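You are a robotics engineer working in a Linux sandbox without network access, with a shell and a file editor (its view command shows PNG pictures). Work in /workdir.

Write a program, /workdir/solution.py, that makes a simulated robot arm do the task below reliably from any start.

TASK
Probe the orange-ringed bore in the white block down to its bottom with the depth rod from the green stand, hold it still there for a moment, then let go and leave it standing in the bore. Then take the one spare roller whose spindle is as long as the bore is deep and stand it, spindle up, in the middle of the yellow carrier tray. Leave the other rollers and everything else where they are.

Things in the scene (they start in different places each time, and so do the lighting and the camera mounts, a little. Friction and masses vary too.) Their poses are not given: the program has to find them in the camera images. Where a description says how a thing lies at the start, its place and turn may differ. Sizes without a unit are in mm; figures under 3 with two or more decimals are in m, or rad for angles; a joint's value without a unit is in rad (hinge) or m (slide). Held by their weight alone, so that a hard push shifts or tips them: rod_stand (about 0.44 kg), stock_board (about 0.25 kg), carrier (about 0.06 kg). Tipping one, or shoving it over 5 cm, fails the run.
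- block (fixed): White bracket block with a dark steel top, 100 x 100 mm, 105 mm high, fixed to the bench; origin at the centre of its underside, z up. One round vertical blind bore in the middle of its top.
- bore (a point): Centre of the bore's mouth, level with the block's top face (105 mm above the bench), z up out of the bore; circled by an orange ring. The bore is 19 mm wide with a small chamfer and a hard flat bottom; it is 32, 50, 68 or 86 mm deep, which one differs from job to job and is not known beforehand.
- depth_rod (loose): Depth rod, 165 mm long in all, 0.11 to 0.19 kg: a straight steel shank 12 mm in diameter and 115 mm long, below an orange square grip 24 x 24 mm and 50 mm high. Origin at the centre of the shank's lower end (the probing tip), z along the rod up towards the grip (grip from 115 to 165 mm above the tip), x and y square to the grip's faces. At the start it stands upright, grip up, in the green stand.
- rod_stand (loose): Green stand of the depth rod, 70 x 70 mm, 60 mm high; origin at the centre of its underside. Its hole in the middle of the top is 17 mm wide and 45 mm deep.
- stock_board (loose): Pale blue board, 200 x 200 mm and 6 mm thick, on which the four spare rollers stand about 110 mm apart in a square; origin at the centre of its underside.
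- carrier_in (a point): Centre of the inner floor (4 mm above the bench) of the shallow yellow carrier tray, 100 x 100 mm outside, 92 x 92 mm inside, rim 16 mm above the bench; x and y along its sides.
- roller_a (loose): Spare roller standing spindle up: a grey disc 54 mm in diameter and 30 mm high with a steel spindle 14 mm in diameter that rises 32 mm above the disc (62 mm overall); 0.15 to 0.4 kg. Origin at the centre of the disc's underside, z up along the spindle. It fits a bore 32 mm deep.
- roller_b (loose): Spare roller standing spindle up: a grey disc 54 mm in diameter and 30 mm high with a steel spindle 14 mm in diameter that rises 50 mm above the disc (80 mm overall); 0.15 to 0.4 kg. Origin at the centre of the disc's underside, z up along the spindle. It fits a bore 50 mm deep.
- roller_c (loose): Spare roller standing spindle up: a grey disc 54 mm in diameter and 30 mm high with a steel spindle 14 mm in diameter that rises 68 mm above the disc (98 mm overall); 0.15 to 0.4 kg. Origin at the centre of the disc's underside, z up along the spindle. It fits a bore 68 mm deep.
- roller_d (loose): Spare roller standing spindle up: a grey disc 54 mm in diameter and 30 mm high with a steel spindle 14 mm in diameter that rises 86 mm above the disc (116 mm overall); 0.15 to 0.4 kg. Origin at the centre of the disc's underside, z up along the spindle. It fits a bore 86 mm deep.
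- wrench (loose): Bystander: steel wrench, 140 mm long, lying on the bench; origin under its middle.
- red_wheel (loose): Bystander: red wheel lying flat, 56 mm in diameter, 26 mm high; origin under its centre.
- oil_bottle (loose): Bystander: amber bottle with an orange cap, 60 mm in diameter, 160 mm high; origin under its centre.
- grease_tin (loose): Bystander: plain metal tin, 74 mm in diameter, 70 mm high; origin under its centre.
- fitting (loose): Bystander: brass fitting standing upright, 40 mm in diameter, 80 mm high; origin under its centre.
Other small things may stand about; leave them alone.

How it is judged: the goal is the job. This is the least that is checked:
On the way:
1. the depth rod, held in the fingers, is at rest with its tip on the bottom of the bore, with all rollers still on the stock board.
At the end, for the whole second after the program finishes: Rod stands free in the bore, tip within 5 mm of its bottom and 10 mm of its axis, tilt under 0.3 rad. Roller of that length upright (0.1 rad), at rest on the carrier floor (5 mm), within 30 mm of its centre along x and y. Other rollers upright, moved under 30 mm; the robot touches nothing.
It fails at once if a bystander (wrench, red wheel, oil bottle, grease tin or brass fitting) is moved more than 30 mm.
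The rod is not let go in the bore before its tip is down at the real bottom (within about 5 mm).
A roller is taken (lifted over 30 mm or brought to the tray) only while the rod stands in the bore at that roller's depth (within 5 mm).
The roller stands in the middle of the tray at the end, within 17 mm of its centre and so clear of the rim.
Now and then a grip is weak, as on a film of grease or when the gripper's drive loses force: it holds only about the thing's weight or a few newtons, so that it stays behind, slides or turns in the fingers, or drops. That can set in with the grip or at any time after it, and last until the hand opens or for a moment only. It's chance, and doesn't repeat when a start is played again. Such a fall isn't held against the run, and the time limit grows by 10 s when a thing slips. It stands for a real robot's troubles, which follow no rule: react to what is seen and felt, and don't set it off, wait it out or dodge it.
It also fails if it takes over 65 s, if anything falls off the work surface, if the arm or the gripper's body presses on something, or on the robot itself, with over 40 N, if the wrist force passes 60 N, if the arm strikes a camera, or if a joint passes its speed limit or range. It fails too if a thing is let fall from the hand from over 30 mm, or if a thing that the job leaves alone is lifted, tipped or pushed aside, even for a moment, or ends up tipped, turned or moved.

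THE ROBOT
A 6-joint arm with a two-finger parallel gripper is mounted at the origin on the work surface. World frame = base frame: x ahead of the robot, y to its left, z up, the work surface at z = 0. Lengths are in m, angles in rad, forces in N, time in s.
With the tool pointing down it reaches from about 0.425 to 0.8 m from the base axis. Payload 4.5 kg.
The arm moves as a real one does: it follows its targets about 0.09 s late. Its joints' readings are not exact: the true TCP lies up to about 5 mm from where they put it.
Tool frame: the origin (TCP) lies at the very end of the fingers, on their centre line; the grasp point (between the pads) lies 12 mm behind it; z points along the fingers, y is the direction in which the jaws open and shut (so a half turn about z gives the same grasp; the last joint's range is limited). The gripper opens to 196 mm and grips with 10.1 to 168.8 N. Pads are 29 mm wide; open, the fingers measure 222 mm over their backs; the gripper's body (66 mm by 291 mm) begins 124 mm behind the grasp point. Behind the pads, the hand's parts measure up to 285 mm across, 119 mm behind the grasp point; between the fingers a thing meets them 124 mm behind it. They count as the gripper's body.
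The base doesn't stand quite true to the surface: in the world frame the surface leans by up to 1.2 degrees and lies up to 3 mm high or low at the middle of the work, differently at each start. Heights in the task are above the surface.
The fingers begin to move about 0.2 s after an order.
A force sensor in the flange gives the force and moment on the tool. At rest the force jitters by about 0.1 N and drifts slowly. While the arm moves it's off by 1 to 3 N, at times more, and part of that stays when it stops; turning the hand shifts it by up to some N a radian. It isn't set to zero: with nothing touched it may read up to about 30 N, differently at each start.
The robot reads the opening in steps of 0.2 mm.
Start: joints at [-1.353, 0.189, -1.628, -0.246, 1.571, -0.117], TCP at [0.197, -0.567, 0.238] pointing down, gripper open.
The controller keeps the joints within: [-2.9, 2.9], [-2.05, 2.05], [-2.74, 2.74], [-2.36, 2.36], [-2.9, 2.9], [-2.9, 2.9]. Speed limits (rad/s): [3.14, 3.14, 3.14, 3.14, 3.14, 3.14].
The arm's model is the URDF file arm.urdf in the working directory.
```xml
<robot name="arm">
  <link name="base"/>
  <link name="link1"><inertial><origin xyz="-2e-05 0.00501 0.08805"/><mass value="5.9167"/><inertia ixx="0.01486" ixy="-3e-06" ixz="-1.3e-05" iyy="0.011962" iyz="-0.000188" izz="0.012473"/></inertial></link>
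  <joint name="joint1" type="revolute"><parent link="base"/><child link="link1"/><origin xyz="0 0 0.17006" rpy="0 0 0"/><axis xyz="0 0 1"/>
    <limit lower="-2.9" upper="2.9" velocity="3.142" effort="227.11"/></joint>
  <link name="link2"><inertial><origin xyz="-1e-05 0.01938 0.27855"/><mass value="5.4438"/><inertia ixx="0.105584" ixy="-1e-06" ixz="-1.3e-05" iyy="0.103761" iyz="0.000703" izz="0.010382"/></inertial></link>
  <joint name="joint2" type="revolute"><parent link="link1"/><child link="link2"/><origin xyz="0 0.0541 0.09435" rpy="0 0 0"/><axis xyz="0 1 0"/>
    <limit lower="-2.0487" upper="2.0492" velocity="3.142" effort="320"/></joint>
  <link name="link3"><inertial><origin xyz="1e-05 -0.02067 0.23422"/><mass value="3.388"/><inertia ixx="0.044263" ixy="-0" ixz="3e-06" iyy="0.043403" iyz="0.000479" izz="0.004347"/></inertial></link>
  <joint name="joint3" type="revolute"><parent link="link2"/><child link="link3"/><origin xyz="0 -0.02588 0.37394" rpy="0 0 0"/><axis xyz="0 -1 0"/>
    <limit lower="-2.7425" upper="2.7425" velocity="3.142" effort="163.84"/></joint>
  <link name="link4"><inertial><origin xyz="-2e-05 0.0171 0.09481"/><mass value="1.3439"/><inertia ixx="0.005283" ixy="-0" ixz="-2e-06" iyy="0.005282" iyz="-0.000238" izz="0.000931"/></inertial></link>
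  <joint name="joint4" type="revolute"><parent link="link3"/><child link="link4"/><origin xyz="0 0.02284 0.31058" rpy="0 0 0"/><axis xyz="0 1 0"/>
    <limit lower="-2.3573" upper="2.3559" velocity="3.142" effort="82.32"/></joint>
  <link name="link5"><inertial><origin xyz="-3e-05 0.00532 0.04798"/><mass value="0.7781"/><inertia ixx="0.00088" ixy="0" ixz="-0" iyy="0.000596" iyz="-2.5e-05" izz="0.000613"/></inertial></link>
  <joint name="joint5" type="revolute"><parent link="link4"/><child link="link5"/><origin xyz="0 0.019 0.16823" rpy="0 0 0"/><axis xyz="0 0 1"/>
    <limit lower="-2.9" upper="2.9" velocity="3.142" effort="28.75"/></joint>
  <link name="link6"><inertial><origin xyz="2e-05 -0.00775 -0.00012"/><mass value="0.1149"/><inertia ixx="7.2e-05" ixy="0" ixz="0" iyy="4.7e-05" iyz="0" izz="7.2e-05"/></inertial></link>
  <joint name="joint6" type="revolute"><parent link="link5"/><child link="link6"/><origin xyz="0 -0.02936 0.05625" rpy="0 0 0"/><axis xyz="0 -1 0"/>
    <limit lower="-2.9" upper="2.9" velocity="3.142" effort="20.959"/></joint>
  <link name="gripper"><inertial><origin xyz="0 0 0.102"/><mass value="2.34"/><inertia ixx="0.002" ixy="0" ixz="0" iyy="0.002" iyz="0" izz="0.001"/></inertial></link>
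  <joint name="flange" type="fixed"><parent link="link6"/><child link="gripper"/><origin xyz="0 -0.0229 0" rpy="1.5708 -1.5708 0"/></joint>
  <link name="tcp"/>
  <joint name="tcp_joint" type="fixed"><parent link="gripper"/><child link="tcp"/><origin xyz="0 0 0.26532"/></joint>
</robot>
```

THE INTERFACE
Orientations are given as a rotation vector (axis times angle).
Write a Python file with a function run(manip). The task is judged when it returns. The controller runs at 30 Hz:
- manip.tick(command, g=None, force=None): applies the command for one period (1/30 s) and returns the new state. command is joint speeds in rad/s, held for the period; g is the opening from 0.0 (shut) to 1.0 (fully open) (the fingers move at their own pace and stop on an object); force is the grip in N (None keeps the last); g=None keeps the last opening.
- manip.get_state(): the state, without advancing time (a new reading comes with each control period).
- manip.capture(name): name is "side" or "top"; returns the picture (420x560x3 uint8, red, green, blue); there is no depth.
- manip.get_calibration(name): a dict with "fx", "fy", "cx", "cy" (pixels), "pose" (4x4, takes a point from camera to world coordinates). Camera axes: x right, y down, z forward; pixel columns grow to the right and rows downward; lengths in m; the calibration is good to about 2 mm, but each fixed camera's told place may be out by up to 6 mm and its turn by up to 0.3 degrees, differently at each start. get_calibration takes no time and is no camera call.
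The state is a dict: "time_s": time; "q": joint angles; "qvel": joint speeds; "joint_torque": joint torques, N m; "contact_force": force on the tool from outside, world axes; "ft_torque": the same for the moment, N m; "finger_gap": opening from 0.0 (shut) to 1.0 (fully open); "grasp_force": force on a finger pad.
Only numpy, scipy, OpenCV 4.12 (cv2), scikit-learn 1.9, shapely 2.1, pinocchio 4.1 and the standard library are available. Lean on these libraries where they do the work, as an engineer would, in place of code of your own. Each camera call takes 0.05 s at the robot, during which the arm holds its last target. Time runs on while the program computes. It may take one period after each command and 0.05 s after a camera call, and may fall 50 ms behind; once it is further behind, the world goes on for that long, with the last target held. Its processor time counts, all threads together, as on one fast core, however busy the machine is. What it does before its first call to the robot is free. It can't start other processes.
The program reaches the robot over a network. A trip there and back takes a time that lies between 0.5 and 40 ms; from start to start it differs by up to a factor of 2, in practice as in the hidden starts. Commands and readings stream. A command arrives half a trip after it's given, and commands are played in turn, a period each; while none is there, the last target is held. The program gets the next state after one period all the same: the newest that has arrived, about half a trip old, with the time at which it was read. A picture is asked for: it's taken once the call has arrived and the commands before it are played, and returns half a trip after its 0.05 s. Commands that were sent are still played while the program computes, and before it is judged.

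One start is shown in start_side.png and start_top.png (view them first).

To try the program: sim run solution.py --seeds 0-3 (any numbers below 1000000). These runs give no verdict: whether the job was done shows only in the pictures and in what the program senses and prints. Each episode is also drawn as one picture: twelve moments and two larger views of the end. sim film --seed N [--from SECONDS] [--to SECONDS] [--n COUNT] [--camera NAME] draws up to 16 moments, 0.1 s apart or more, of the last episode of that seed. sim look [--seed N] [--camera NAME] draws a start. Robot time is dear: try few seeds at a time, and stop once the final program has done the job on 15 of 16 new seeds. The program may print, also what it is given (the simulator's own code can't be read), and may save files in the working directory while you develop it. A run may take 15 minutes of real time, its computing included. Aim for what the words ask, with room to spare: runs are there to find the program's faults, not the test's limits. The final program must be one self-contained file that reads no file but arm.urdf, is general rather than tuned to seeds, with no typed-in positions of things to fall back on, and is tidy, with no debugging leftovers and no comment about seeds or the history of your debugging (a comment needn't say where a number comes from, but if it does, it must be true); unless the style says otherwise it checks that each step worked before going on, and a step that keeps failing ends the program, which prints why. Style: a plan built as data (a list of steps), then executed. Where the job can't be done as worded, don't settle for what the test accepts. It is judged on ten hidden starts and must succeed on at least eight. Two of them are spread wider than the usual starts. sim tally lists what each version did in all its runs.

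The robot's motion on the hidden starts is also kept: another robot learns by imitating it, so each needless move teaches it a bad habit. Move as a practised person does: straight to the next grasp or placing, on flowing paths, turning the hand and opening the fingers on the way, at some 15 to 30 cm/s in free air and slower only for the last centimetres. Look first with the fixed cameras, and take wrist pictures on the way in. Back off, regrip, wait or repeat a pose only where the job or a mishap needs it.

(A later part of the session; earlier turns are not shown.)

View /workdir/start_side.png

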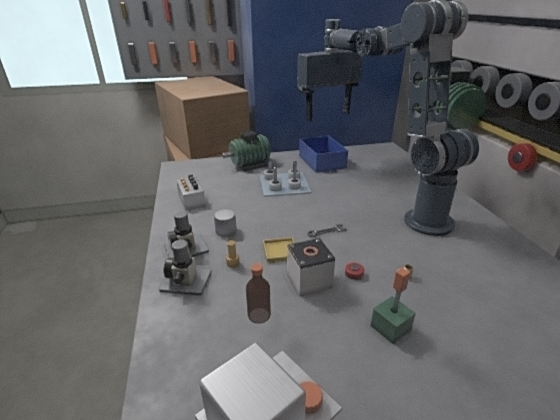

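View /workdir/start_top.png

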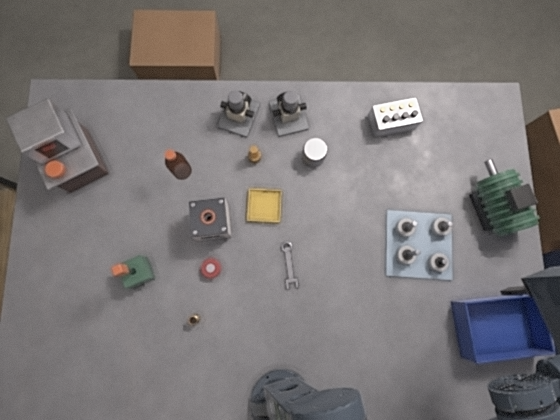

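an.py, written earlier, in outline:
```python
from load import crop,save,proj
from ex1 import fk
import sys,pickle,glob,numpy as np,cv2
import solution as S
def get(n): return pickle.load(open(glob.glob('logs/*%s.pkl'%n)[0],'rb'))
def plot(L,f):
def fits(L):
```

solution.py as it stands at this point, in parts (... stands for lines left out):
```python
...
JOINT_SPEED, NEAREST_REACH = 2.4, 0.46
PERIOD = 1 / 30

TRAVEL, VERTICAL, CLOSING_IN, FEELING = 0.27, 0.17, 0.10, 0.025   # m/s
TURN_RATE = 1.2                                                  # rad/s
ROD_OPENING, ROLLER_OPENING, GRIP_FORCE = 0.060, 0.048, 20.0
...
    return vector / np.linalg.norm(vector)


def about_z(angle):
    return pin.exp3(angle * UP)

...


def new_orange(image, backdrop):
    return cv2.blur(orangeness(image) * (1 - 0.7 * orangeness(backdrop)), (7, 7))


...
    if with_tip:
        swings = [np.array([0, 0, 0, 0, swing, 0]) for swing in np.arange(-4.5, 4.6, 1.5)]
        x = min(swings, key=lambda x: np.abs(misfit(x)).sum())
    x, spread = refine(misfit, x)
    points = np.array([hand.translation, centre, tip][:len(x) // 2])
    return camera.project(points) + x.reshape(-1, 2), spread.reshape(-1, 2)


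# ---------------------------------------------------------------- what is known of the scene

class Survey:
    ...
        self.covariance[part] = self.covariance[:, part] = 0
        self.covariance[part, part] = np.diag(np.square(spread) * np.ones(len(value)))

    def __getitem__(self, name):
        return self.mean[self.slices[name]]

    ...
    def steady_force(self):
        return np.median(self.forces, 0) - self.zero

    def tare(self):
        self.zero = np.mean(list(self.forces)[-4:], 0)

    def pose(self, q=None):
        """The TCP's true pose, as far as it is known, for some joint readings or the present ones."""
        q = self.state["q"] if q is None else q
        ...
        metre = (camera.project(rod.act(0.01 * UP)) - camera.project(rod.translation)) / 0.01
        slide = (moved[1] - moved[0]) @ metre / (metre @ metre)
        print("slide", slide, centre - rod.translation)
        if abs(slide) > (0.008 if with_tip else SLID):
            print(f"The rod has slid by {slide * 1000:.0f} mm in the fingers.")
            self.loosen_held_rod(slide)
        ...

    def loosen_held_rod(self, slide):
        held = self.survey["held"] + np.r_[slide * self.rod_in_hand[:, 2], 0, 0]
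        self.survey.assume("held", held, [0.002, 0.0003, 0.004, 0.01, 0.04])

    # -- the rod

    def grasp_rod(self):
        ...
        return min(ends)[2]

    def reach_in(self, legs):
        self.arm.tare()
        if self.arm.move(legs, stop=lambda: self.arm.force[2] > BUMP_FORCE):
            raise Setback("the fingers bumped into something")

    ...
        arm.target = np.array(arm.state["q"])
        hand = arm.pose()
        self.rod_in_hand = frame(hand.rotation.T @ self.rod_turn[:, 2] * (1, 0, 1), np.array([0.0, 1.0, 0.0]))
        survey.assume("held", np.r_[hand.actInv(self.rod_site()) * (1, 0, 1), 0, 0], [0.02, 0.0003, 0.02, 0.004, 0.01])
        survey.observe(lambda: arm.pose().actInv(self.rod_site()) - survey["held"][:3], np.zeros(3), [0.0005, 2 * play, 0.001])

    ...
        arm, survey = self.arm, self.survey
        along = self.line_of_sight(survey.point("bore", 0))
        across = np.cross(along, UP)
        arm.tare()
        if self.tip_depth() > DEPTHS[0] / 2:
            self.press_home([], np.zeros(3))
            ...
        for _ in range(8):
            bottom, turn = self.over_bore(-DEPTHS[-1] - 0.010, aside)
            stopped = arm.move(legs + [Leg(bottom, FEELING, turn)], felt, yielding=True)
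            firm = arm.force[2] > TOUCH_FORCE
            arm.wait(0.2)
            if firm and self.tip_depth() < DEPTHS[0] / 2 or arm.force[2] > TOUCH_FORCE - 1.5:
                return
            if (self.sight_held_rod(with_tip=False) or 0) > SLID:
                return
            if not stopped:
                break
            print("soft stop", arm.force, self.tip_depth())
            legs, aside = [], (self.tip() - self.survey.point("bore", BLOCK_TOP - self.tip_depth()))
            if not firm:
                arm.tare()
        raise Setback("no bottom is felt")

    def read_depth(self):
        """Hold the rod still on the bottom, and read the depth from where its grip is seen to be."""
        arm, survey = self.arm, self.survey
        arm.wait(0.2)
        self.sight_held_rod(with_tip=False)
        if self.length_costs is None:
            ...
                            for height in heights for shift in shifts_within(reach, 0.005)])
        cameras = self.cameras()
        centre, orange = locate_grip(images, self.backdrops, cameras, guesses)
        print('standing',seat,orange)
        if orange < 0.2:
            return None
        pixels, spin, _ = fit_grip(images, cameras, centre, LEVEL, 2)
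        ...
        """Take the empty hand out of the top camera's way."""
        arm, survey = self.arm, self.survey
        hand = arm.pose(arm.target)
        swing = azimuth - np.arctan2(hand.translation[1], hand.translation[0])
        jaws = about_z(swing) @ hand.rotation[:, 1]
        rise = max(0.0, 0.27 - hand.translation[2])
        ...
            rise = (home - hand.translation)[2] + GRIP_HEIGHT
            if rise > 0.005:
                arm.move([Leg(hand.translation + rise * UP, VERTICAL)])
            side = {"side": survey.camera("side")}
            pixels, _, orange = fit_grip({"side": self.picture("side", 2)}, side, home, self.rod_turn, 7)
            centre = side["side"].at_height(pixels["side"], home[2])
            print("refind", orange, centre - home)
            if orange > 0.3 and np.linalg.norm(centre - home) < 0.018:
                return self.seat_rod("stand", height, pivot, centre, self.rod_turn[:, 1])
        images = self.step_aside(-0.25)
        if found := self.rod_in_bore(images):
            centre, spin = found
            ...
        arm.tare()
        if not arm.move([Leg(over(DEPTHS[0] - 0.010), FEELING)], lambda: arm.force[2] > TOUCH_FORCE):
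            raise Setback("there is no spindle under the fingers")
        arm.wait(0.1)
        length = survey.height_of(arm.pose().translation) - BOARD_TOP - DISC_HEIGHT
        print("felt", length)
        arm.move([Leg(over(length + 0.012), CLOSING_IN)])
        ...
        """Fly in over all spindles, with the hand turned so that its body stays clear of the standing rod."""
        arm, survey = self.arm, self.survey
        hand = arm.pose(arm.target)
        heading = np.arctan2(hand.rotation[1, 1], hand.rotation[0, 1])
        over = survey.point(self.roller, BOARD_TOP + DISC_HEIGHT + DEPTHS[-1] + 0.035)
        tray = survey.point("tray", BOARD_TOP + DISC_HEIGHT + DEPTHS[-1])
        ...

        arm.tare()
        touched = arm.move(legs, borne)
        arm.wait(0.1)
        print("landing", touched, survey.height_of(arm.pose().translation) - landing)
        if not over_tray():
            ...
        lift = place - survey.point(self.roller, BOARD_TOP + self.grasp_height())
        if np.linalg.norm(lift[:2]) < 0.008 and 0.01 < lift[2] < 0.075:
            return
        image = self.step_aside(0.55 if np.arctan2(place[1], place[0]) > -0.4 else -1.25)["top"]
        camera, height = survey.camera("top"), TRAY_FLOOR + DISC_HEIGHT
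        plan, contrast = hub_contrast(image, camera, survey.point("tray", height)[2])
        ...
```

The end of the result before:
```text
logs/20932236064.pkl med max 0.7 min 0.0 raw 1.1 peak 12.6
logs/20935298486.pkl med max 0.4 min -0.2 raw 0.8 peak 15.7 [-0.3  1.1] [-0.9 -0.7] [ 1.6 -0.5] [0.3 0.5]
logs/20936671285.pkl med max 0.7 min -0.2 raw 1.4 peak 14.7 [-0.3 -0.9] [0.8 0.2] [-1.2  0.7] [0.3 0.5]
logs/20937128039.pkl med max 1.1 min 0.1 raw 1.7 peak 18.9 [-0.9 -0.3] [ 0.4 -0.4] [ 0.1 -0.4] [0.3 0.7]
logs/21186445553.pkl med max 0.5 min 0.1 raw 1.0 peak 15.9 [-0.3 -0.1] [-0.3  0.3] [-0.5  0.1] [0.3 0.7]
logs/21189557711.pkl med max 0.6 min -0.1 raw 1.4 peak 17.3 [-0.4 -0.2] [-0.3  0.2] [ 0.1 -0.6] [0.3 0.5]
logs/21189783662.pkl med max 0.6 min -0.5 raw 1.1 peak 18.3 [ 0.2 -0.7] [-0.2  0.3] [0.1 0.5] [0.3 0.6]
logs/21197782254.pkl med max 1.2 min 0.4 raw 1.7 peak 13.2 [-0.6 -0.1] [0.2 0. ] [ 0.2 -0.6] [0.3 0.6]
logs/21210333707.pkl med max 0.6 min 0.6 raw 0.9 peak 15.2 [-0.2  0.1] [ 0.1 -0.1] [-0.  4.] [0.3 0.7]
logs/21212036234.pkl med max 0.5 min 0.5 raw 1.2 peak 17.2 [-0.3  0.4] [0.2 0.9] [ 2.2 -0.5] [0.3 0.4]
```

```bash
cd /workdir; cat > ed.py <<'E'
class F:
    def __init__(s,n): s.n=n; s.s=open(n).read()
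    def rep(s,a,b):
        assert a in s.s,a
        s.s=s.s.replace(a,b); open(s.n,'w').write(s.s)
    def between(s,a,b,new):
        i=s.s.index(a);j=s.s.index(b,i);s.s=s.s[:i]+new+s.s[j:]; open(s.n,'w').write(s.s)
f=F('solution.py');rep=f.rep;between=f.between
E
rm base.txt job.txt; python - <<'E'
from ed import *
rep('''    x, spread = refine(misfit, x)
    points =''','''    x, spread = refine(misfit, x)
    if with_tip:                         # steel against grey or glare shows no end
        worsening = min(np.sum(misfit(x + [0, 0, 0, 0, 0, step]) ** 2) for step in (-2, 2)) - np.sum(misfit(x) ** 2)
        print("tip", worsening, x[5] - x[3])
        spread[5] = max(spread[5], 0.6) if worsening > 4000 else 10.0
    points =''')
rep("[0.02, 0.0003, 0.02, 0.004, 0.01]","[0.02, 0.0007, 0.02, 0.025, 0.01]")
rep("[0.002, 0.0003, 0.004, 0.01, 0.04]","[0.002, 0.0007, 0.004, 0.025, 0.04]")
rep("0.10, 0.025 ","0.10, 0.028 ")
rep('''            firm = arm.force[2] > TOUCH_FORCE
            arm.wait(0.2)
            if firm and self.tip_depth() < DEPTHS[0] / 2 or arm.force[2] > TOUCH_FORCE - 1.5:
                return
''','''            arm.wait(0.15)
            if arm.peak_force > 1.2 * TOUCH_FORCE:
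                return
''')
rep('''            if not firm:
                arm.tare()
''','''            arm.tare()
''')
rep('''    def tare(self):''','''    @property
    def peak_force(self):
        return max(force[2] for force in self.forces) - self.zero[2]

    def tare(self):''')
rep("        arm.wait(0.2)\n        self.sight_held_rod(with_tip=False)","        arm.wait(0.1)\n        self.sight_held_rod(with_tip=False)")
E
cat > fault.py <<'E'
# development only: loosens the fingers for a moment, to exercise the recoveries
import sys; sys.path.insert(0,'/workdir')
import json,numpy as np, dev
class Inject(dev.Rec):
    def tick(s,c,g=None,force=None):
        if not hasattr(s,'cfg'):
            o=json.load(open('/workdir/fault.json'));h=int(abs(s.cal['top']['pose'][0,3])*1e7)
            s.cfg=(o['step'],o['lo']+h%(o['hi']-o['lo']+1),o['len']);print('      inject',s.cfg)
        st=[n[2] for n in s.notes if n[0]=='step' and n[1]==s.cfg[0]]
        if st and 0<=len(s.ticks)-st[0]-s.cfg[1]<s.cfg[2] and g==0: g=(.024 if 'roller' not in s.cfg[0] else .014)/.196+.02
        return super().tick(c,g,force)
dev.Rec=Inject
run=dev.run
E
echo '{"step":"carry the rod to the bore","lo":12,"hi":48,"len":8}' > fault.json
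sim run fault.py --seeds 10-15 | tee /tmp/out | grep -v -e 'sight' -e printed
```

```text
seed 10: ran (31.28 s, 0.47 s of it while the program computed)
  peaks (forces smoothed over 0.04 s; joint_speed as a share of its limit): {'wrist_N': 13.78, 'joint_speed': 0.19}
      0.0 look over the bench
      0.0 grasp the rod
          inject ('carry the rod to the bore', 21, 8)
      6.0 carry the rod to the bore
    Could not carry the rod to the bore: it slipped out of the fingers.
    standing bore 0.021494582
    standing stand 0.7905033
      9.7 grasp the rod
     13.7 carry the rod to the bore
    tip 7033.514753224939 0.18835574965942825
    slide 0.0008237275290122705 [0. 0. 0.]
     16.0 probe the bore
     19.6 hold still and read the depth
    slide -4.909143219967796e-05 [0. 0. 0.]
    The rod stops 68.8 mm deep: the bore is 68 mm.
     20.5 let go of the rod
     20.9 choose the roller
    margin 136.81151248782385
     20.9 grasp the roller
    standing bore 0.6614926
    stands [ 3.4  0.7 -0.8]
     24.7 confirm that the rod stands
     24.7 carry the roller to the tray
    landing True -0.0024654085199200815
     28.7 let go of the roller
    The roller is seen 4 mm from the middle of the tray.
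    Done.
    log /workdir/logs/21333075407.pkl
seed 11: ran (34.42 s, 0.53 s of it while the program computed)
  peaks (forces smoothed over 0.04 s; joint_speed as a share of its limit): {'wrist_N': 17.76, 'joint_speed': 0.21}
      0.0 look over the bench
      0.0 grasp the rod
          inject ('carry the rod to the bore', 15, 8)
      6.6 carry the rod to the bore
    Could not carry the rod to the bore: it slipped out of the fingers.
    standing bore 0.10286456
    standing stand 0.60540247
     11.0 grasp the rod
     15.7 carry the rod to the bore
    tip 2904.0962969253305 -1.3315574251045537
    slide -0.00459391809972293 [0. 0. 0.]
     18.0 probe the bore
    slide 0.004077446505015468 [0. 0. 0.]
    soft stop [ 0.2  0.1 -0. ] 0.03705140004016892
    slide 0.0022603766956423676 [0. 0. 0.]
    soft stop [-0.3 -0.4 -0.2] 0.03637920583503865
     21.3 hold still and read the depth
    slide 0.0036699642837170893 [0. 0. 0.]
    Could not hold still and read the depth: the rod has stopped 38 mm deep, where no bottom can be.
     22.2 probe the bore
     22.6 hold still and read the depth
    slide 0.003104042844796802 [0. 0. 0.]
    Could not hold still and read the depth: the rod has stopped 38 mm deep, where no bottom can be.
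     23.5 probe the bore
     23.9 hold still and read the depth
    slide 0.002821759335877948 [0. 0. 0.]
    The rod stops 37.9 mm deep: the bore is 32 mm.
     24.8 let go of the rod
     25.2 choose the roller
    margin 210.2904029091626
     25.2 grasp the roller
    standing bore 0.6566112
    stands [2.1 2.  0.2]
     29.2 confirm that the rod stands
     29.2 carry the roller to the tray
    landing True 0.006066407061231974
     31.9 let go of the roller
    hidden
    Done.
    log /workdir/logs/21341882519.pkl
seed 12: ran (13.71 s, 0.37 s of it while the program computed)
  peaks (forces smoothed over 0.04 s; joint_speed as a share of its limit): {'wrist_N': 3.88, 'joint_speed': 0.28}
      0.0 look over the bench
      0.0 grasp the rod
          inject ('carry the rod to the bore', 46, 8)
      6.5 carry the rod to the bore
    Could not carry the rod to the bore: it slipped out of the fingers.
    standing bore 0.073186114
    standing stand 0.0
    Could not find the rod again: the rod has fallen over.
    standing bore 0.074759156
    standing stand 0.0
    Could not find the rod again: the rod has fallen over.
    standing bore 0.073765464
    standing stand 0.0
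    Could not find the rod again: the rod has fallen over.
    Stopping: that step has failed 3 times.
    log /workdir/logs/21318563222.pkl
seed 13: ran (30.26 s, 0.53 s of it while the program computed)
  peaks (forces smoothed over 0.04 s; joint_speed as a share of its limit): {'wrist_N': 3.25, 'joint_speed': 0.2}
      0.0 look over the bench
      0.0 grasp the rod
          inject ('carry the rod to the bore', 15, 8)
      6.8 carry the rod to the bore
    Could not carry the rod to the bore: it slipped out of the fingers.
    standing bore 0.2198681
     11.1 grasp the rod
    Could not grasp the rod: the fingers closed to 1 mm, not on the thing.
    standing bore 0.21971336
     18.1 grasp the rod
    Could not grasp the rod: the fingers closed to 1 mm, not on the thing.
    standing bore 0.22019555
     25.0 grasp the rod
    Could not grasp the rod: the fingers closed to 1 mm, not on the thing.
    Stopping: that step has failed 3 times.
    log /workdir/logs/21332738937.pkl
seed 14: ran (31.5 s, 0.57 s of it while the program computed)
  peaks (forces smoothed over 0.04 s; joint_speed as a share of its limit): {'wrist_N': 3.73, 'joint_speed': 0.32}
      0.0 look over the bench
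      0.0 grasp the rod
          inject ('carry the rod to the bore', 32, 8)
      6.3 carry the rod to the bore
    Could not carry the rod to the bore: it slipped out of the fingers.
    standing bore 0.2925155
     10.5 grasp the rod
    Could not grasp the rod: the fingers closed to 1 mm, not on the thing.
    standing bore 0.30056828
     18.2 grasp the rod
    Could not grasp the rod: the fingers closed to 1 mm, not on the thing.
    standing bore 0.29259104
     25.8 grasp the rod
    Could not grasp the rod: the fingers closed to 1 mm, not on the thing.
    Stopping: that step has failed 3 times.
    log /workdir/logs/21346668590.pkl
seed 15: ran (19.11 s, 0.32 s of it while the program computed)
  peaks (forces smoothed over 0.04 s; joint_speed as a share of its limit): {'wrist_N': 3.28, 'joint_speed': 0.33}
      0.0 look over the bench
      0.0 grasp the rod
          inject ('carry the rod to the bore', 12, 8)
      6.3 carry the rod to the bore
    Could not carry the rod to the bore: it slipped out of the fingers.
    refind 0.38364398 [-0.  0.  0.]
      8.0 grasp the rod
    Could not grasp the rod: the fingers closed to 1 mm, not on the thing.
    refind 0.40736824 [-0.  0.  0.]
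     12.0 grasp the rod
    Could not grasp the rod: the fingers closed to 1 mm, not on the thing.
    refind 0.40728655 [-0.  0.  0.]
     15.5 grasp the rod
    Could not grasp the rod: the fingers closed to 1 mm, not on the thing.
    Stopping: that step has failed 3 times.
    log /workdir/logs/21357064433.pkl
seed 10 drawn, picture: /workdir/pics/film_58_10.png
seed 11 drawn, picture: /workdir/pics/film_58_11.png
seed 12 drawn, picture: /workdir/pics/film_58_12.png
seed 13 drawn, picture: /workdir/pics/film_58_13.png
seed 14 drawn, picture: /workdir/pics/film_58_14.png
seed 15 drawn, picture: /workdir/pics/film_58_15.png
6 run
```

```bash
cd /workdir; python - <<'E'
from an import *
o=[]
for n in (21318563222,21332738937,21346668590,21357064433):
    L=get(n);P=L['pics'][7:]
    t=[p for p in P if p[0]=='top'][:1];s=[p for p in P if p[0]=='side']
    r=[crop(p[3],proj(L['cal'][p[0]],np.array([.5,.27,.08])),75,3) for p in t+[s[0],s[2],s[-1]]]
    r+=[r[0]*0]*(4-len(r));o.append(np.hstack(r))
save('/tmp/a.png',np.vstack(o))
E
python an.py 21341882519; grep -A45 'seed 11: ran' /tmp/out | grep -e sight -e slide; grep -A25 'seed 15: ran' /tmp/out | grep sight
```

View /tmp/a.png

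View /tmp/p.png

View /tmp/f.png

```text
          sight True [ 0.7 -3. ] sd [0.3 0.4] post [ 0.  -0.3]
          sight True [ 0.2 -0.7] sd [0.3 0.4] post [ 0.1 -0.4]
    slide -0.00459391809972293 [0. 0. 0.]
          sight True [-0.9 -0.3 -0.9  1.4 -1.2  0.1] sd [ 0.3  0.3  0.3  0.3  0.3 10. ] post [-0.3 -0.1 -0.1  0.1 -0.  -1.1]
    slide 0.004077446505015468 [0. 0. 0.]
          sight True [-0.3 -0.4  0.  -1.7] sd [0.3 0.3 0.3 0.3] post [-0.2 -0.3  0.  -1. ]
    slide 0.0022603766956423676 [0. 0. 0.]
          sight True [-0.2 -0.3  0.1 -1. ] sd [0.3 0.3 0.3 0.3] post [-0.2 -0.2  0.1 -0.7]
    slide 0.0036699642837170893 [0. 0. 0.]
          sight True [-0.3 -0.2 -0.1 -1.4] sd [0.3 0.3 0.3 0.3] post [-0.2 -0.2 -0.1 -1.1]
    slide 0.003104042844796802 [0. 0. 0.]
          sight True [-0.2 -0.1 -0.  -1.1] sd [0.3 0.3 0.3 0.3] post [-0.2 -0.1 -0.  -0.9]
    slide 0.002821759335877948 [0. 0. 0.]
          sight True [-0.1 -0.   0.1 -0.9] sd [0.3 0.3 0.3 0.3] post [-0.1 -0.   0.1 -0.8]
          sight True [ 2.  -1.4] sd [0.3 0.3] post [ 0.1 -0.1]
          sight True [0.1 0.3] sd [0.3 0.4] post [0.1 0.2]
          sight True [0.1 0.1] sd [0.3 0.4] post [0.  0.1]
          sight True [ 0.1 -0. ] sd [0.3 0.3] post [ 0.1 -0. ]
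```

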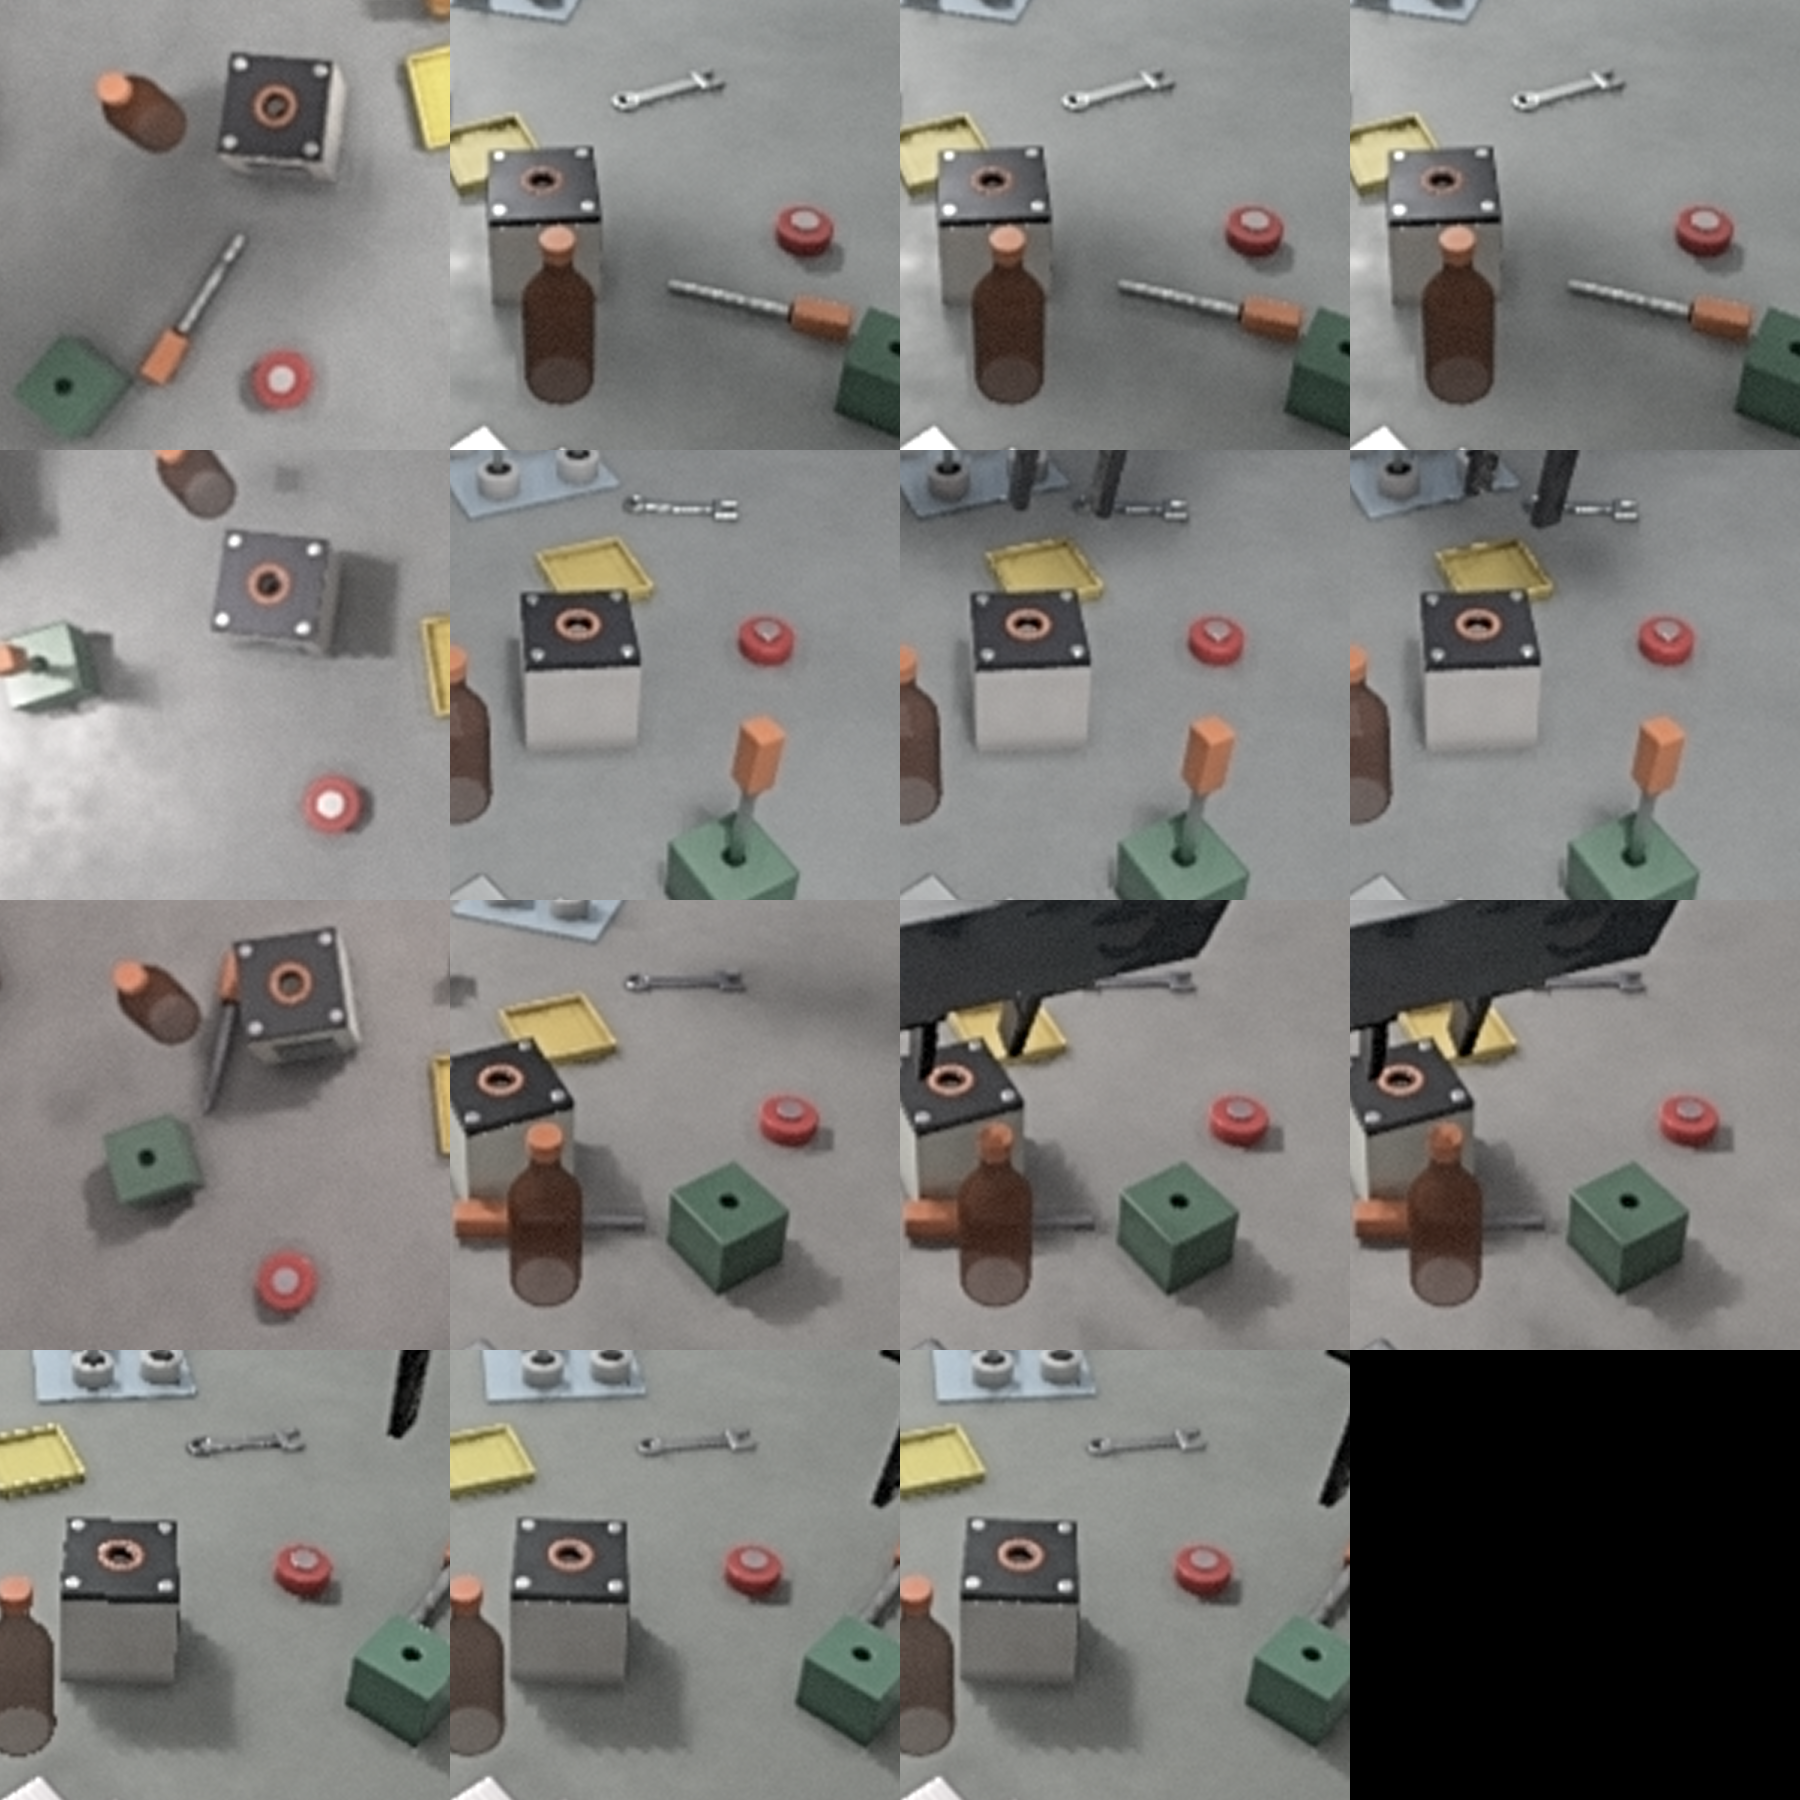

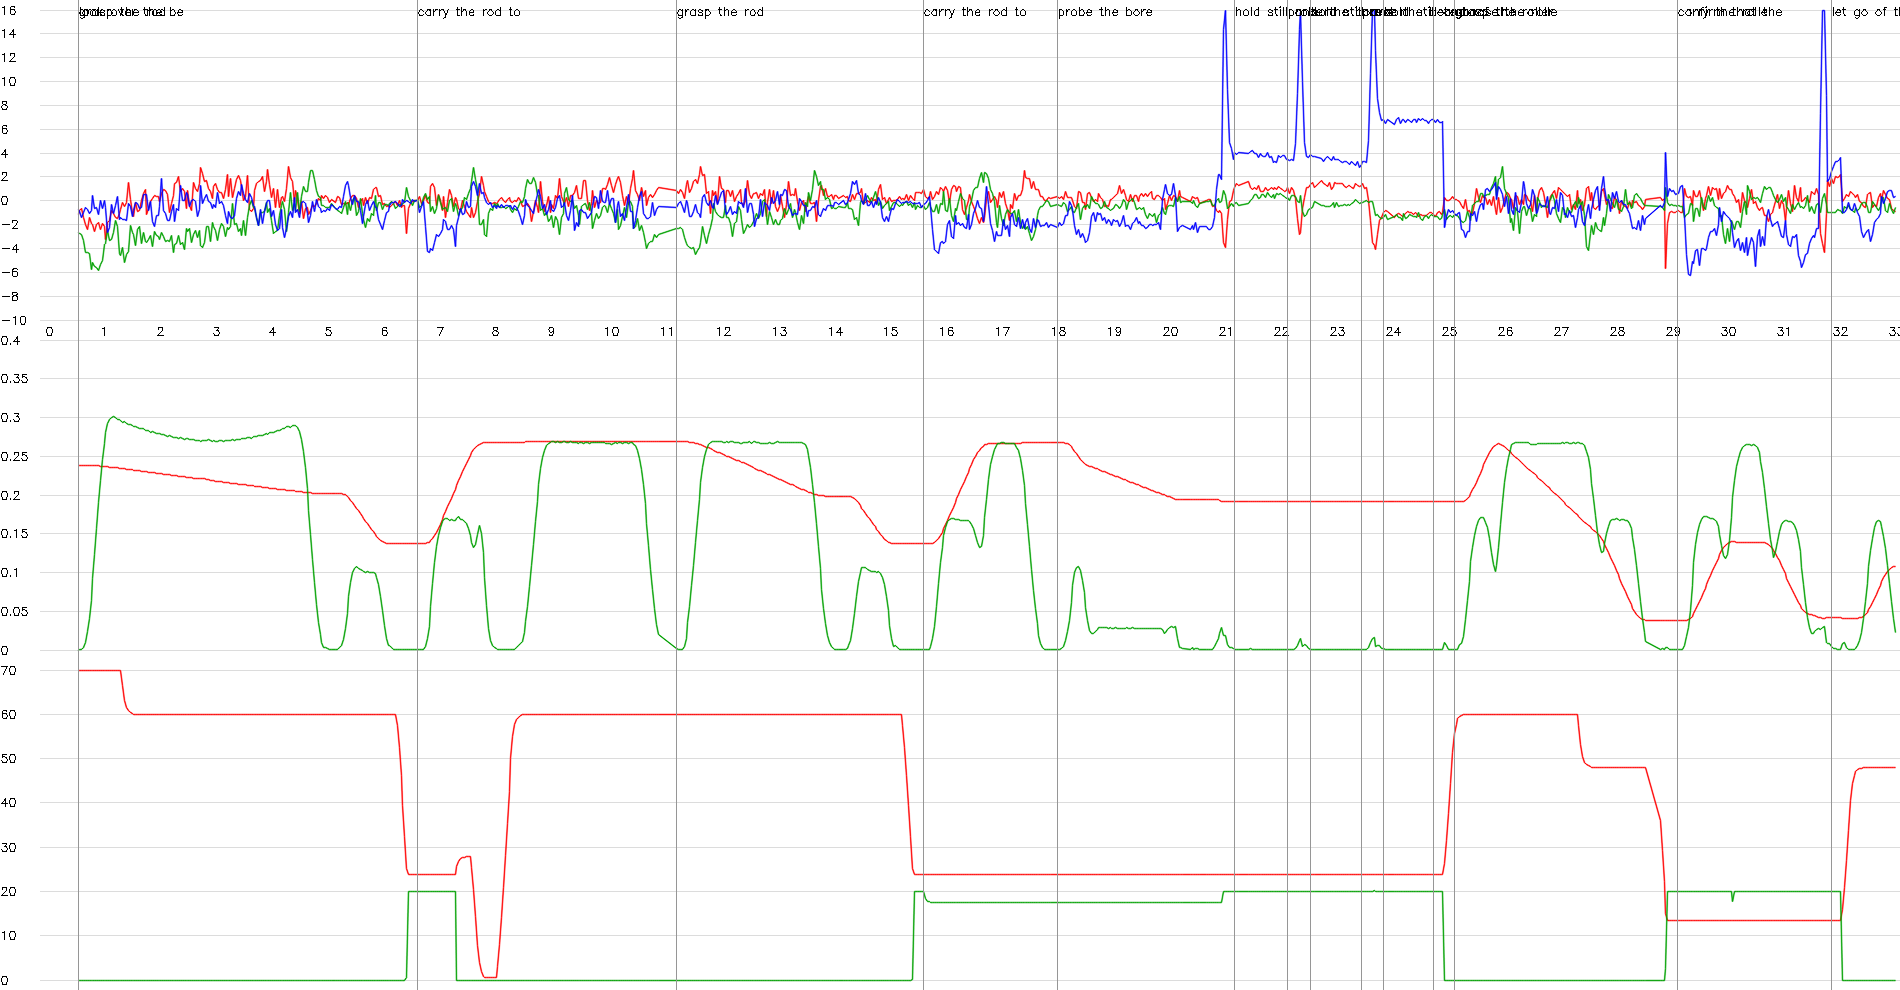

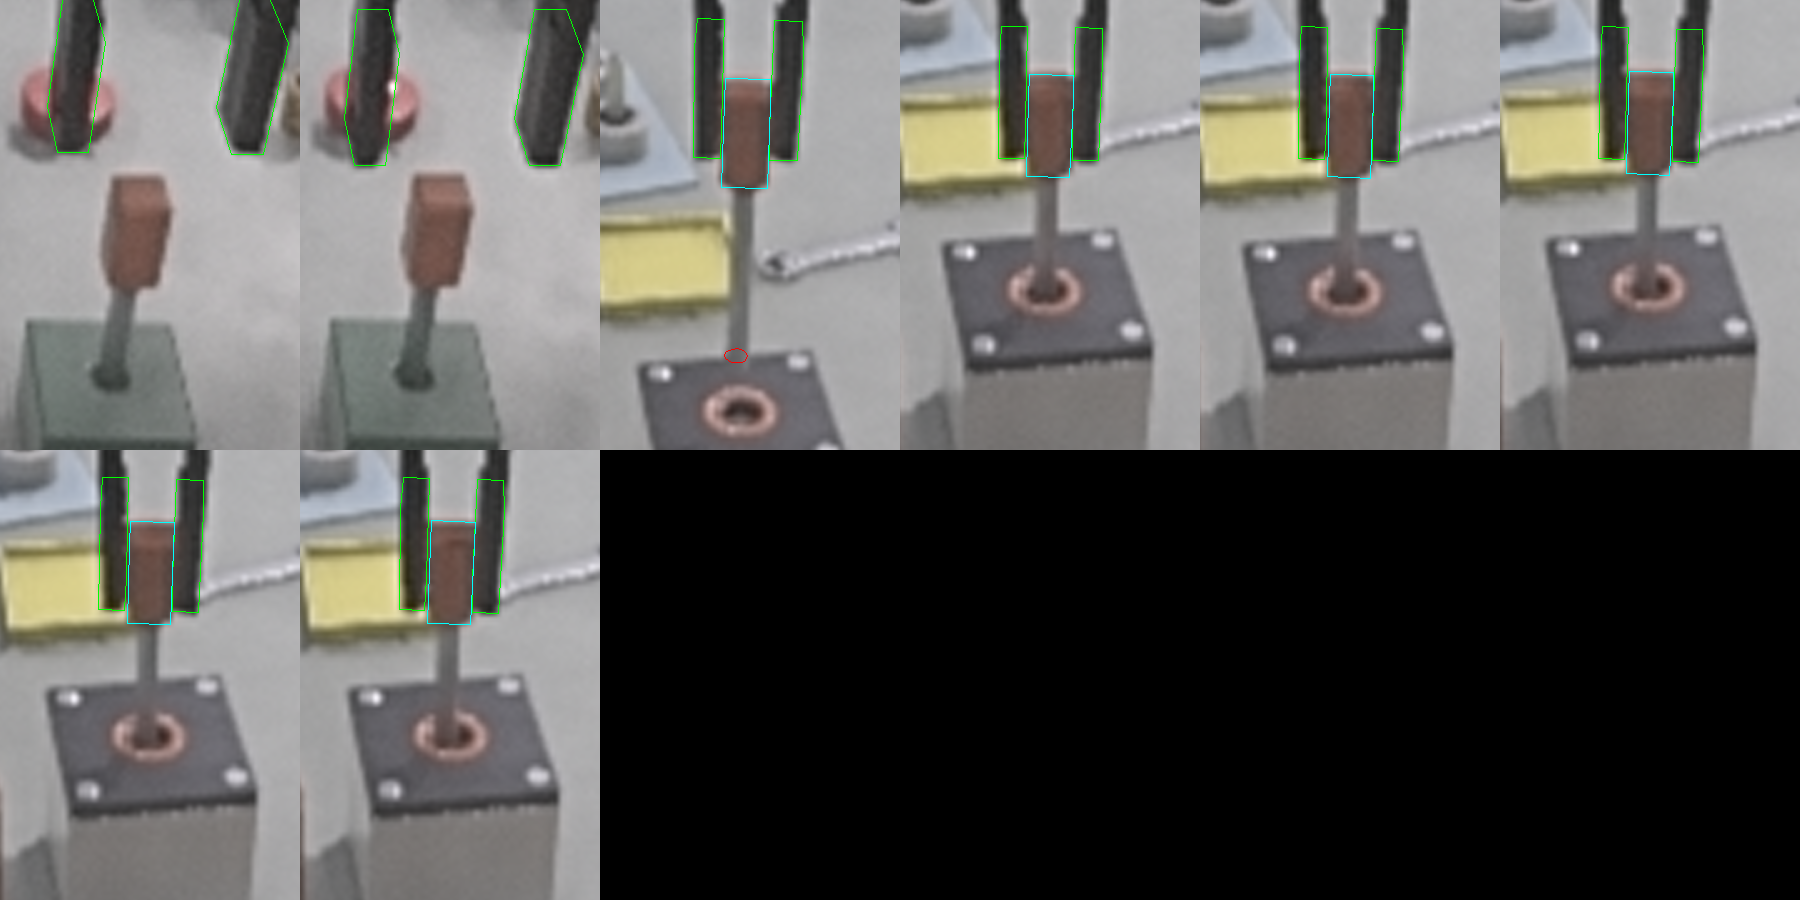

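```bash
cd /workdir; python - <<'E'
from ed import *
rep("cv2.blur(orangeness(image) * (1 - 0.7 * orangeness(backdrop)), (7, 7))","cv2.blur(np.clip(orangeness(image) - orangeness(backdrop), 0, None), (7, 7))")
rep('''        self.zero = np.mean(list(self.forces)[-4:], 0)
''','''        self.zero = np.mean(list(self.forces)[-4:], 0)
        self.forces.extend([self.zero] * self.forces.maxlen)
''')
rep('''    def __getitem__(self, name):''','''    def doubt(self, name, change):
        """Allow for a quantity's having changed by some multiple of a vector, of the order of one."""
        part = self.slices[name]
        self.covariance[part, part] += np.outer(change, change)

    def __getitem__(self, name):''')
between('''        if abs(slide) > (0.008''','''    # -- the rod''','''        axis = self.rod_in_hand[:, 2]
        if abs(slide) > (0.008 if with_tip else SLID):
            print(f"The rod has slid by {slide * 1000:.0f} mm in the fingers.")
            survey["held"][:3] += slide * axis
            survey.doubt("held", [0, 0, 0, 0, 0.03])
        if not with_tip or abs(slide) > 0.008:
            survey.doubt("held", [*(0.003 * axis), 0, 0])

        def points():
            return np.array([arm.pose().translation, self.held_rod().translation, self.tip()][:len(pixels)])

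        if not survey.sight("side", points, pixels, spread):
            survey.assume("held", survey["held"].copy(), [0.003, 0.001, 0.004, 0.04, 0.05])
            survey.sight("side", points, pixels, spread)
        return slide

''')
rep('''        print('standing',seat,orange)
        if orange < 0.2:''','''        print('standing',seat,orange)
        if orange < 0.28:''')
rep("< 0.03:\n            rise","< 0.08:\n            rise")
rep('''            side = {"side": survey.camera("side")}
            pixels, _, orange = fit_grip({"side": self.picture("side", 2)}, side, home, self.rod_turn, 7)
''','''            side = {"side": survey.camera("side")}
            pixels, _, orange = fit_grip({"side": self.picture("side", 2)}, side, home, self.rod_turn, 7)
            _, _, at_first = fit_grip(self.first_pictures, side, home, self.rod_turn, 2)
''')
rep('print("refind", orange,','print("refind", orange, at_first,')
rep("if orange > 0.3 and","if orange > 0.75 * at_first and")
rep("images = self.step_aside(-0.25)",'images = self.step_aside(azimuth_of(survey["bore"]) - 0.5)')
rep("azimuth - np.arctan2(hand.translation[1], hand.translation[0])","azimuth - azimuth_of(hand.translation)")
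rep("np.arctan2(place[1], place[0])","azimuth_of(place)")
rep("np.arctan2(hand.rotation[1, 1], hand.rotation[0, 1])","azimuth_of(hand.rotation[:, 1])")
rep('''def about_z(''','''def azimuth_of(vector):
    return np.arctan2(vector[1], vector[0])


def about_z(''')
E
echo '{"step":"carry the roller to the tray","lo":10,"hi":75,"len":8}' > fault.json
sim run fault.py --seeds 16-21 | tee /tmp/out | grep -v -e 'sight' -e printed -e '^ *[0-9.]* \(look\|confirm\|choose\|let go\)'
```

```text
seed 16: ran (32.86 s, 0.77 s of it while the program computed)
  peaks (forces smoothed over 0.04 s; joint_speed as a share of its limit): {'wrist_N': 29.28, 'joint_speed': 0.43}
      0.0 grasp the rod
          inject ('carry the roller to the tray', 40, 8)
      6.5 carry the rod to the bore
    tip 26493.284791843034 -0.20255049416934878
    slide 0.0006069573215937917 [0. 0. 0.]
      9.1 probe the bore
     12.0 hold still and read the depth
    slide 0.0022513851230939997 [0. 0. 0.]
    The rod stops 49.4 mm deep: the bore is 50 mm.
    margin 289.9592644579766
     13.4 grasp the roller
    standing bore 0.6512332
    stands [ 3.2 -1.6 -0.4]
     17.5 carry the roller to the tray
    Could not carry the roller to the tray: it slipped out of the fingers.
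    roller 0.8540077209472656 [ 500.  -253.    34.5]
     22.6 grasp the roller
    standing bore 0.6329734
    stands [ 3.4 -1.6 -0.5]
     26.1 carry the roller to the tray
    Could not carry the roller to the tray: it slipped out of the fingers.
     27.2 grasp the roller
    standing bore 0.629937
    stands [ 3.4 -1.6 -0.5]
     28.5 carry the roller to the tray
    landing True 0.017062750574120863
    The roller is seen 10 mm from the middle of the tray.
    Done.
    log /workdir/logs/21470921843.pkl
seed 17: ran (36.23 s, 0.77 s of it while the program computed)
  peaks (forces smoothed over 0.04 s; joint_speed as a share of its limit): {'wrist_N': 14.09, 'joint_speed': 0.26}
      0.0 grasp the rod
          inject ('carry the roller to the tray', 53, 8)
      5.8 carry the rod to the bore
    tip 9987.849622180103 1.0389584758451758
    slide -9.057125545167915e-05 [0. 0. 0.]
      8.0 probe the bore
     11.6 hold still and read the depth
    slide -0.0017897922438152134 [0. 0. 0.]
    The rod stops 69.2 mm deep: the bore is 68 mm.
    margin 63.02127647424254
     12.8 grasp the roller
    standing bore 0.8452603
    stands [ 2.   0.9 -1.4]
     16.6 carry the roller to the tray
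    Could not carry the roller to the tray: it slipped out of the fingers.
    roller 0.4385404586791992 [587.  149.   35.1]
    Could not find the roller again: the roller has fallen over.
    roller 0.4830312728881836 [554.  371.   35.1]
     22.7 grasp the roller
    standing bore 0.0
    stands None
    Could not grasp the roller: the fingers closed to 1 mm, not on the thing.
    roller 0.5127530097961426 [476.  344.   35.1]
     27.8 grasp the roller
    standing bore 0.871433
    stands [ 2.4  1.2 -1.3]
    Could not grasp the roller: the fingers closed to 1 mm, not on the thing.
    roller 0.7373356819152832 [476.  347.   35.1]
     32.5 grasp the roller
    standing bore 0.8663209
    stands [ 2.4  1.2 -1.3]
    Could not grasp the roller: the fingers closed to 1 mm, not on the thing.
    Stopping: that step has failed 3 times.
    log /workdir/logs/21467173288.pkl
seed 18: ran (24.12 s, 0.65 s of it while the program computed)
  peaks (forces smoothed over 0.04 s; joint_speed as a share of its limit): {'wrist_N': 13.7, 'joint_speed': 0.28}
      0.0 grasp the rod
          inject ('carry the roller to the tray', 13, 8)
      6.7 carry the rod to the bore
    tip -9661.116129163536 1.0346272618327435
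    slide -0.001748241142446539 [0. 0. 0.]
      9.3 probe the bore
     12.3 hold still and read the depth
    slide 0.002281667180877288 [0. 0. 0.]
    The rod stops 50.2 mm deep: the bore is 50 mm.
    margin 95.55210325041867
     13.6 grasp the roller
    standing bore 0.70106626
    stands [ 1.  -0.7 -0.6]
     17.7 carry the roller to the tray
    Could not carry the roller to the tray: it slipped out of the fingers.
    roller 0.29148101806640625 [ 401.  -307.    32.9]
    Could not find the roller again: the roller has fallen over.
    roller 0.11672353744506836 [ 293.  -655.    32.9]
    Could not find the roller again: the roller has fallen over.
    roller 0.11667966842651367 [ 296.  -670.    32.9]
    Could not find the roller again: the roller has fallen over.
    Stopping: that step has failed 3 times.
    log /workdir/logs/21453440410.pkl
seed 19: ran (23.04 s, 0.42 s of it while the program computed)
  peaks (forces smoothed over 0.04 s; joint_speed as a share of its limit): {'wrist_N': 14.2, 'joint_speed': 0.27}
      0.0 grasp the rod
          inject ('carry the roller to the tray', 67, 8)
      6.5 carry the rod to the bore
    tip 44345.770736382925 -0.05552064609849339
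    slide -0.0014928783992811522 [0. 0. 0.]
      8.9 probe the bore
     12.5 hold still and read the depth
    slide -0.0012987807633937207 [0. 0. 0.]
    The rod stops 68.9 mm deep: the bore is 68 mm.
    margin 216.17252799484595
     13.8 grasp the roller
    standing bore 0.7978986
    stands [0.9 0.6 0.9]
     17.6 carry the roller to the tray
    landing True 0.00820525070762268
    The roller is seen 3 mm from the middle of the tray.
    Done.
    log /workdir/logs/21453299816.pkl
seed 20: ran (24.21 s, 0.59 s of it while the program computed)
  peaks (forces smoothed over 0.04 s; joint_speed as a share of its limit): {'wrist_N': 14.0, 'joint_speed': 0.21}
      0.0 grasp the rod
          inject ('carry the roller to the tray', 27, 8)
      6.4 carry the rod to the bore
    tip 6469.63486658677 -0.5103509241987889
    slide -0.0024174997016633295 [0. 0. 0.]
      8.8 probe the bore
     11.7 hold still and read the depth
    slide 0.00023146915793166537 [0. 0. 0.]
    The rod stops 49.0 mm deep: the bore is 50 mm.
    margin 129.41047942014052
     13.0 grasp the roller
    standing bore 0.591867
    stands [ 0.2 -1.1 -0.5]
     16.7 carry the roller to the tray
    Could not carry the roller to the tray: it slipped out of the fingers.
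    roller 0.2679591178894043 [ 380. -250.   34.]
    Could not find the roller again: the roller has fallen over.
    roller 0.2899951934814453 [275. 329.  34.]
    Could not find the roller again: the roller has fallen over.
    roller 0.3111701011657715 [314. 350.  34.]
    Could not find the roller again: the roller has fallen over.
    Stopping: that step has failed 3 times.
    log /workdir/logs/21479817304.pkl
seed 21: ran (37.87 s, 0.72 s of it while the program computed)
  peaks (forces smoothed over 0.04 s; joint_speed as a share of its limit): {'wrist_N': 9.42, 'joint_speed': 0.37}
      0.0 grasp the rod
          inject ('carry the roller to the tray', 48, 8)
      6.6 carry the rod to the bore
    tip 6107.728650805657 -0.6876578491107794
    slide -0.0014034516669843326 [0. 0. 0.]
      9.3 probe the bore
     13.5 hold still and read the depth
    slide 0.00022791993026180597 [0. 0. 0.]
    The rod stops 87.6 mm deep: the bore is 86 mm.
    margin 131.0033917876226
     14.8 grasp the roller
    standing bore 0.53657365
    stands [ 2.8 -3.1 -1.8]
     18.3 carry the roller to the tray
    Could not carry the roller to the tray: it slipped out of the fingers.
    roller 0.2945246696472168 [554. 101.  34.]
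    Could not find the roller again: the roller has fallen over.
    roller 0.48291778564453125 [287. 356.  34.]
     24.3 grasp the roller
    standing bore 0.5568456
    stands [ 2.7 -3.  -2. ]
    Could not grasp the roller: the fingers closed to 1 mm, not on the thing.
    roller 0.47257041931152344 [470. 344.  34.]
     29.7 grasp the roller
    standing bore 0.5484503
    stands [ 3.9 -3.4 -1.9]
    Could not grasp the roller: the fingers closed to 1 mm, not on the thing.
    roller 0.5991220474243164 [542. 350.  34.]
     34.2 grasp the roller
    standing bore 0.0
    stands None
    Could not grasp the roller: the fingers closed to 1 mm, not on the thing.
    Stopping: that step has failed 3 times.
    log /workdir/logs/21497231026.pkl
seed 16 drawn, picture: /workdir/pics/film_64_16.png
seed 17 drawn, picture: /workdir/pics/film_64_17.png
seed 18 drawn, picture: /workdir/pics/film_64_18.png
seed 19 drawn, picture: /workdir/pics/film_64_19.png
seed 20 drawn, picture: /workdir/pics/film_64_20.png
seed 21 drawn, picture: /workdir/pics/film_64_21.png
6 run
```

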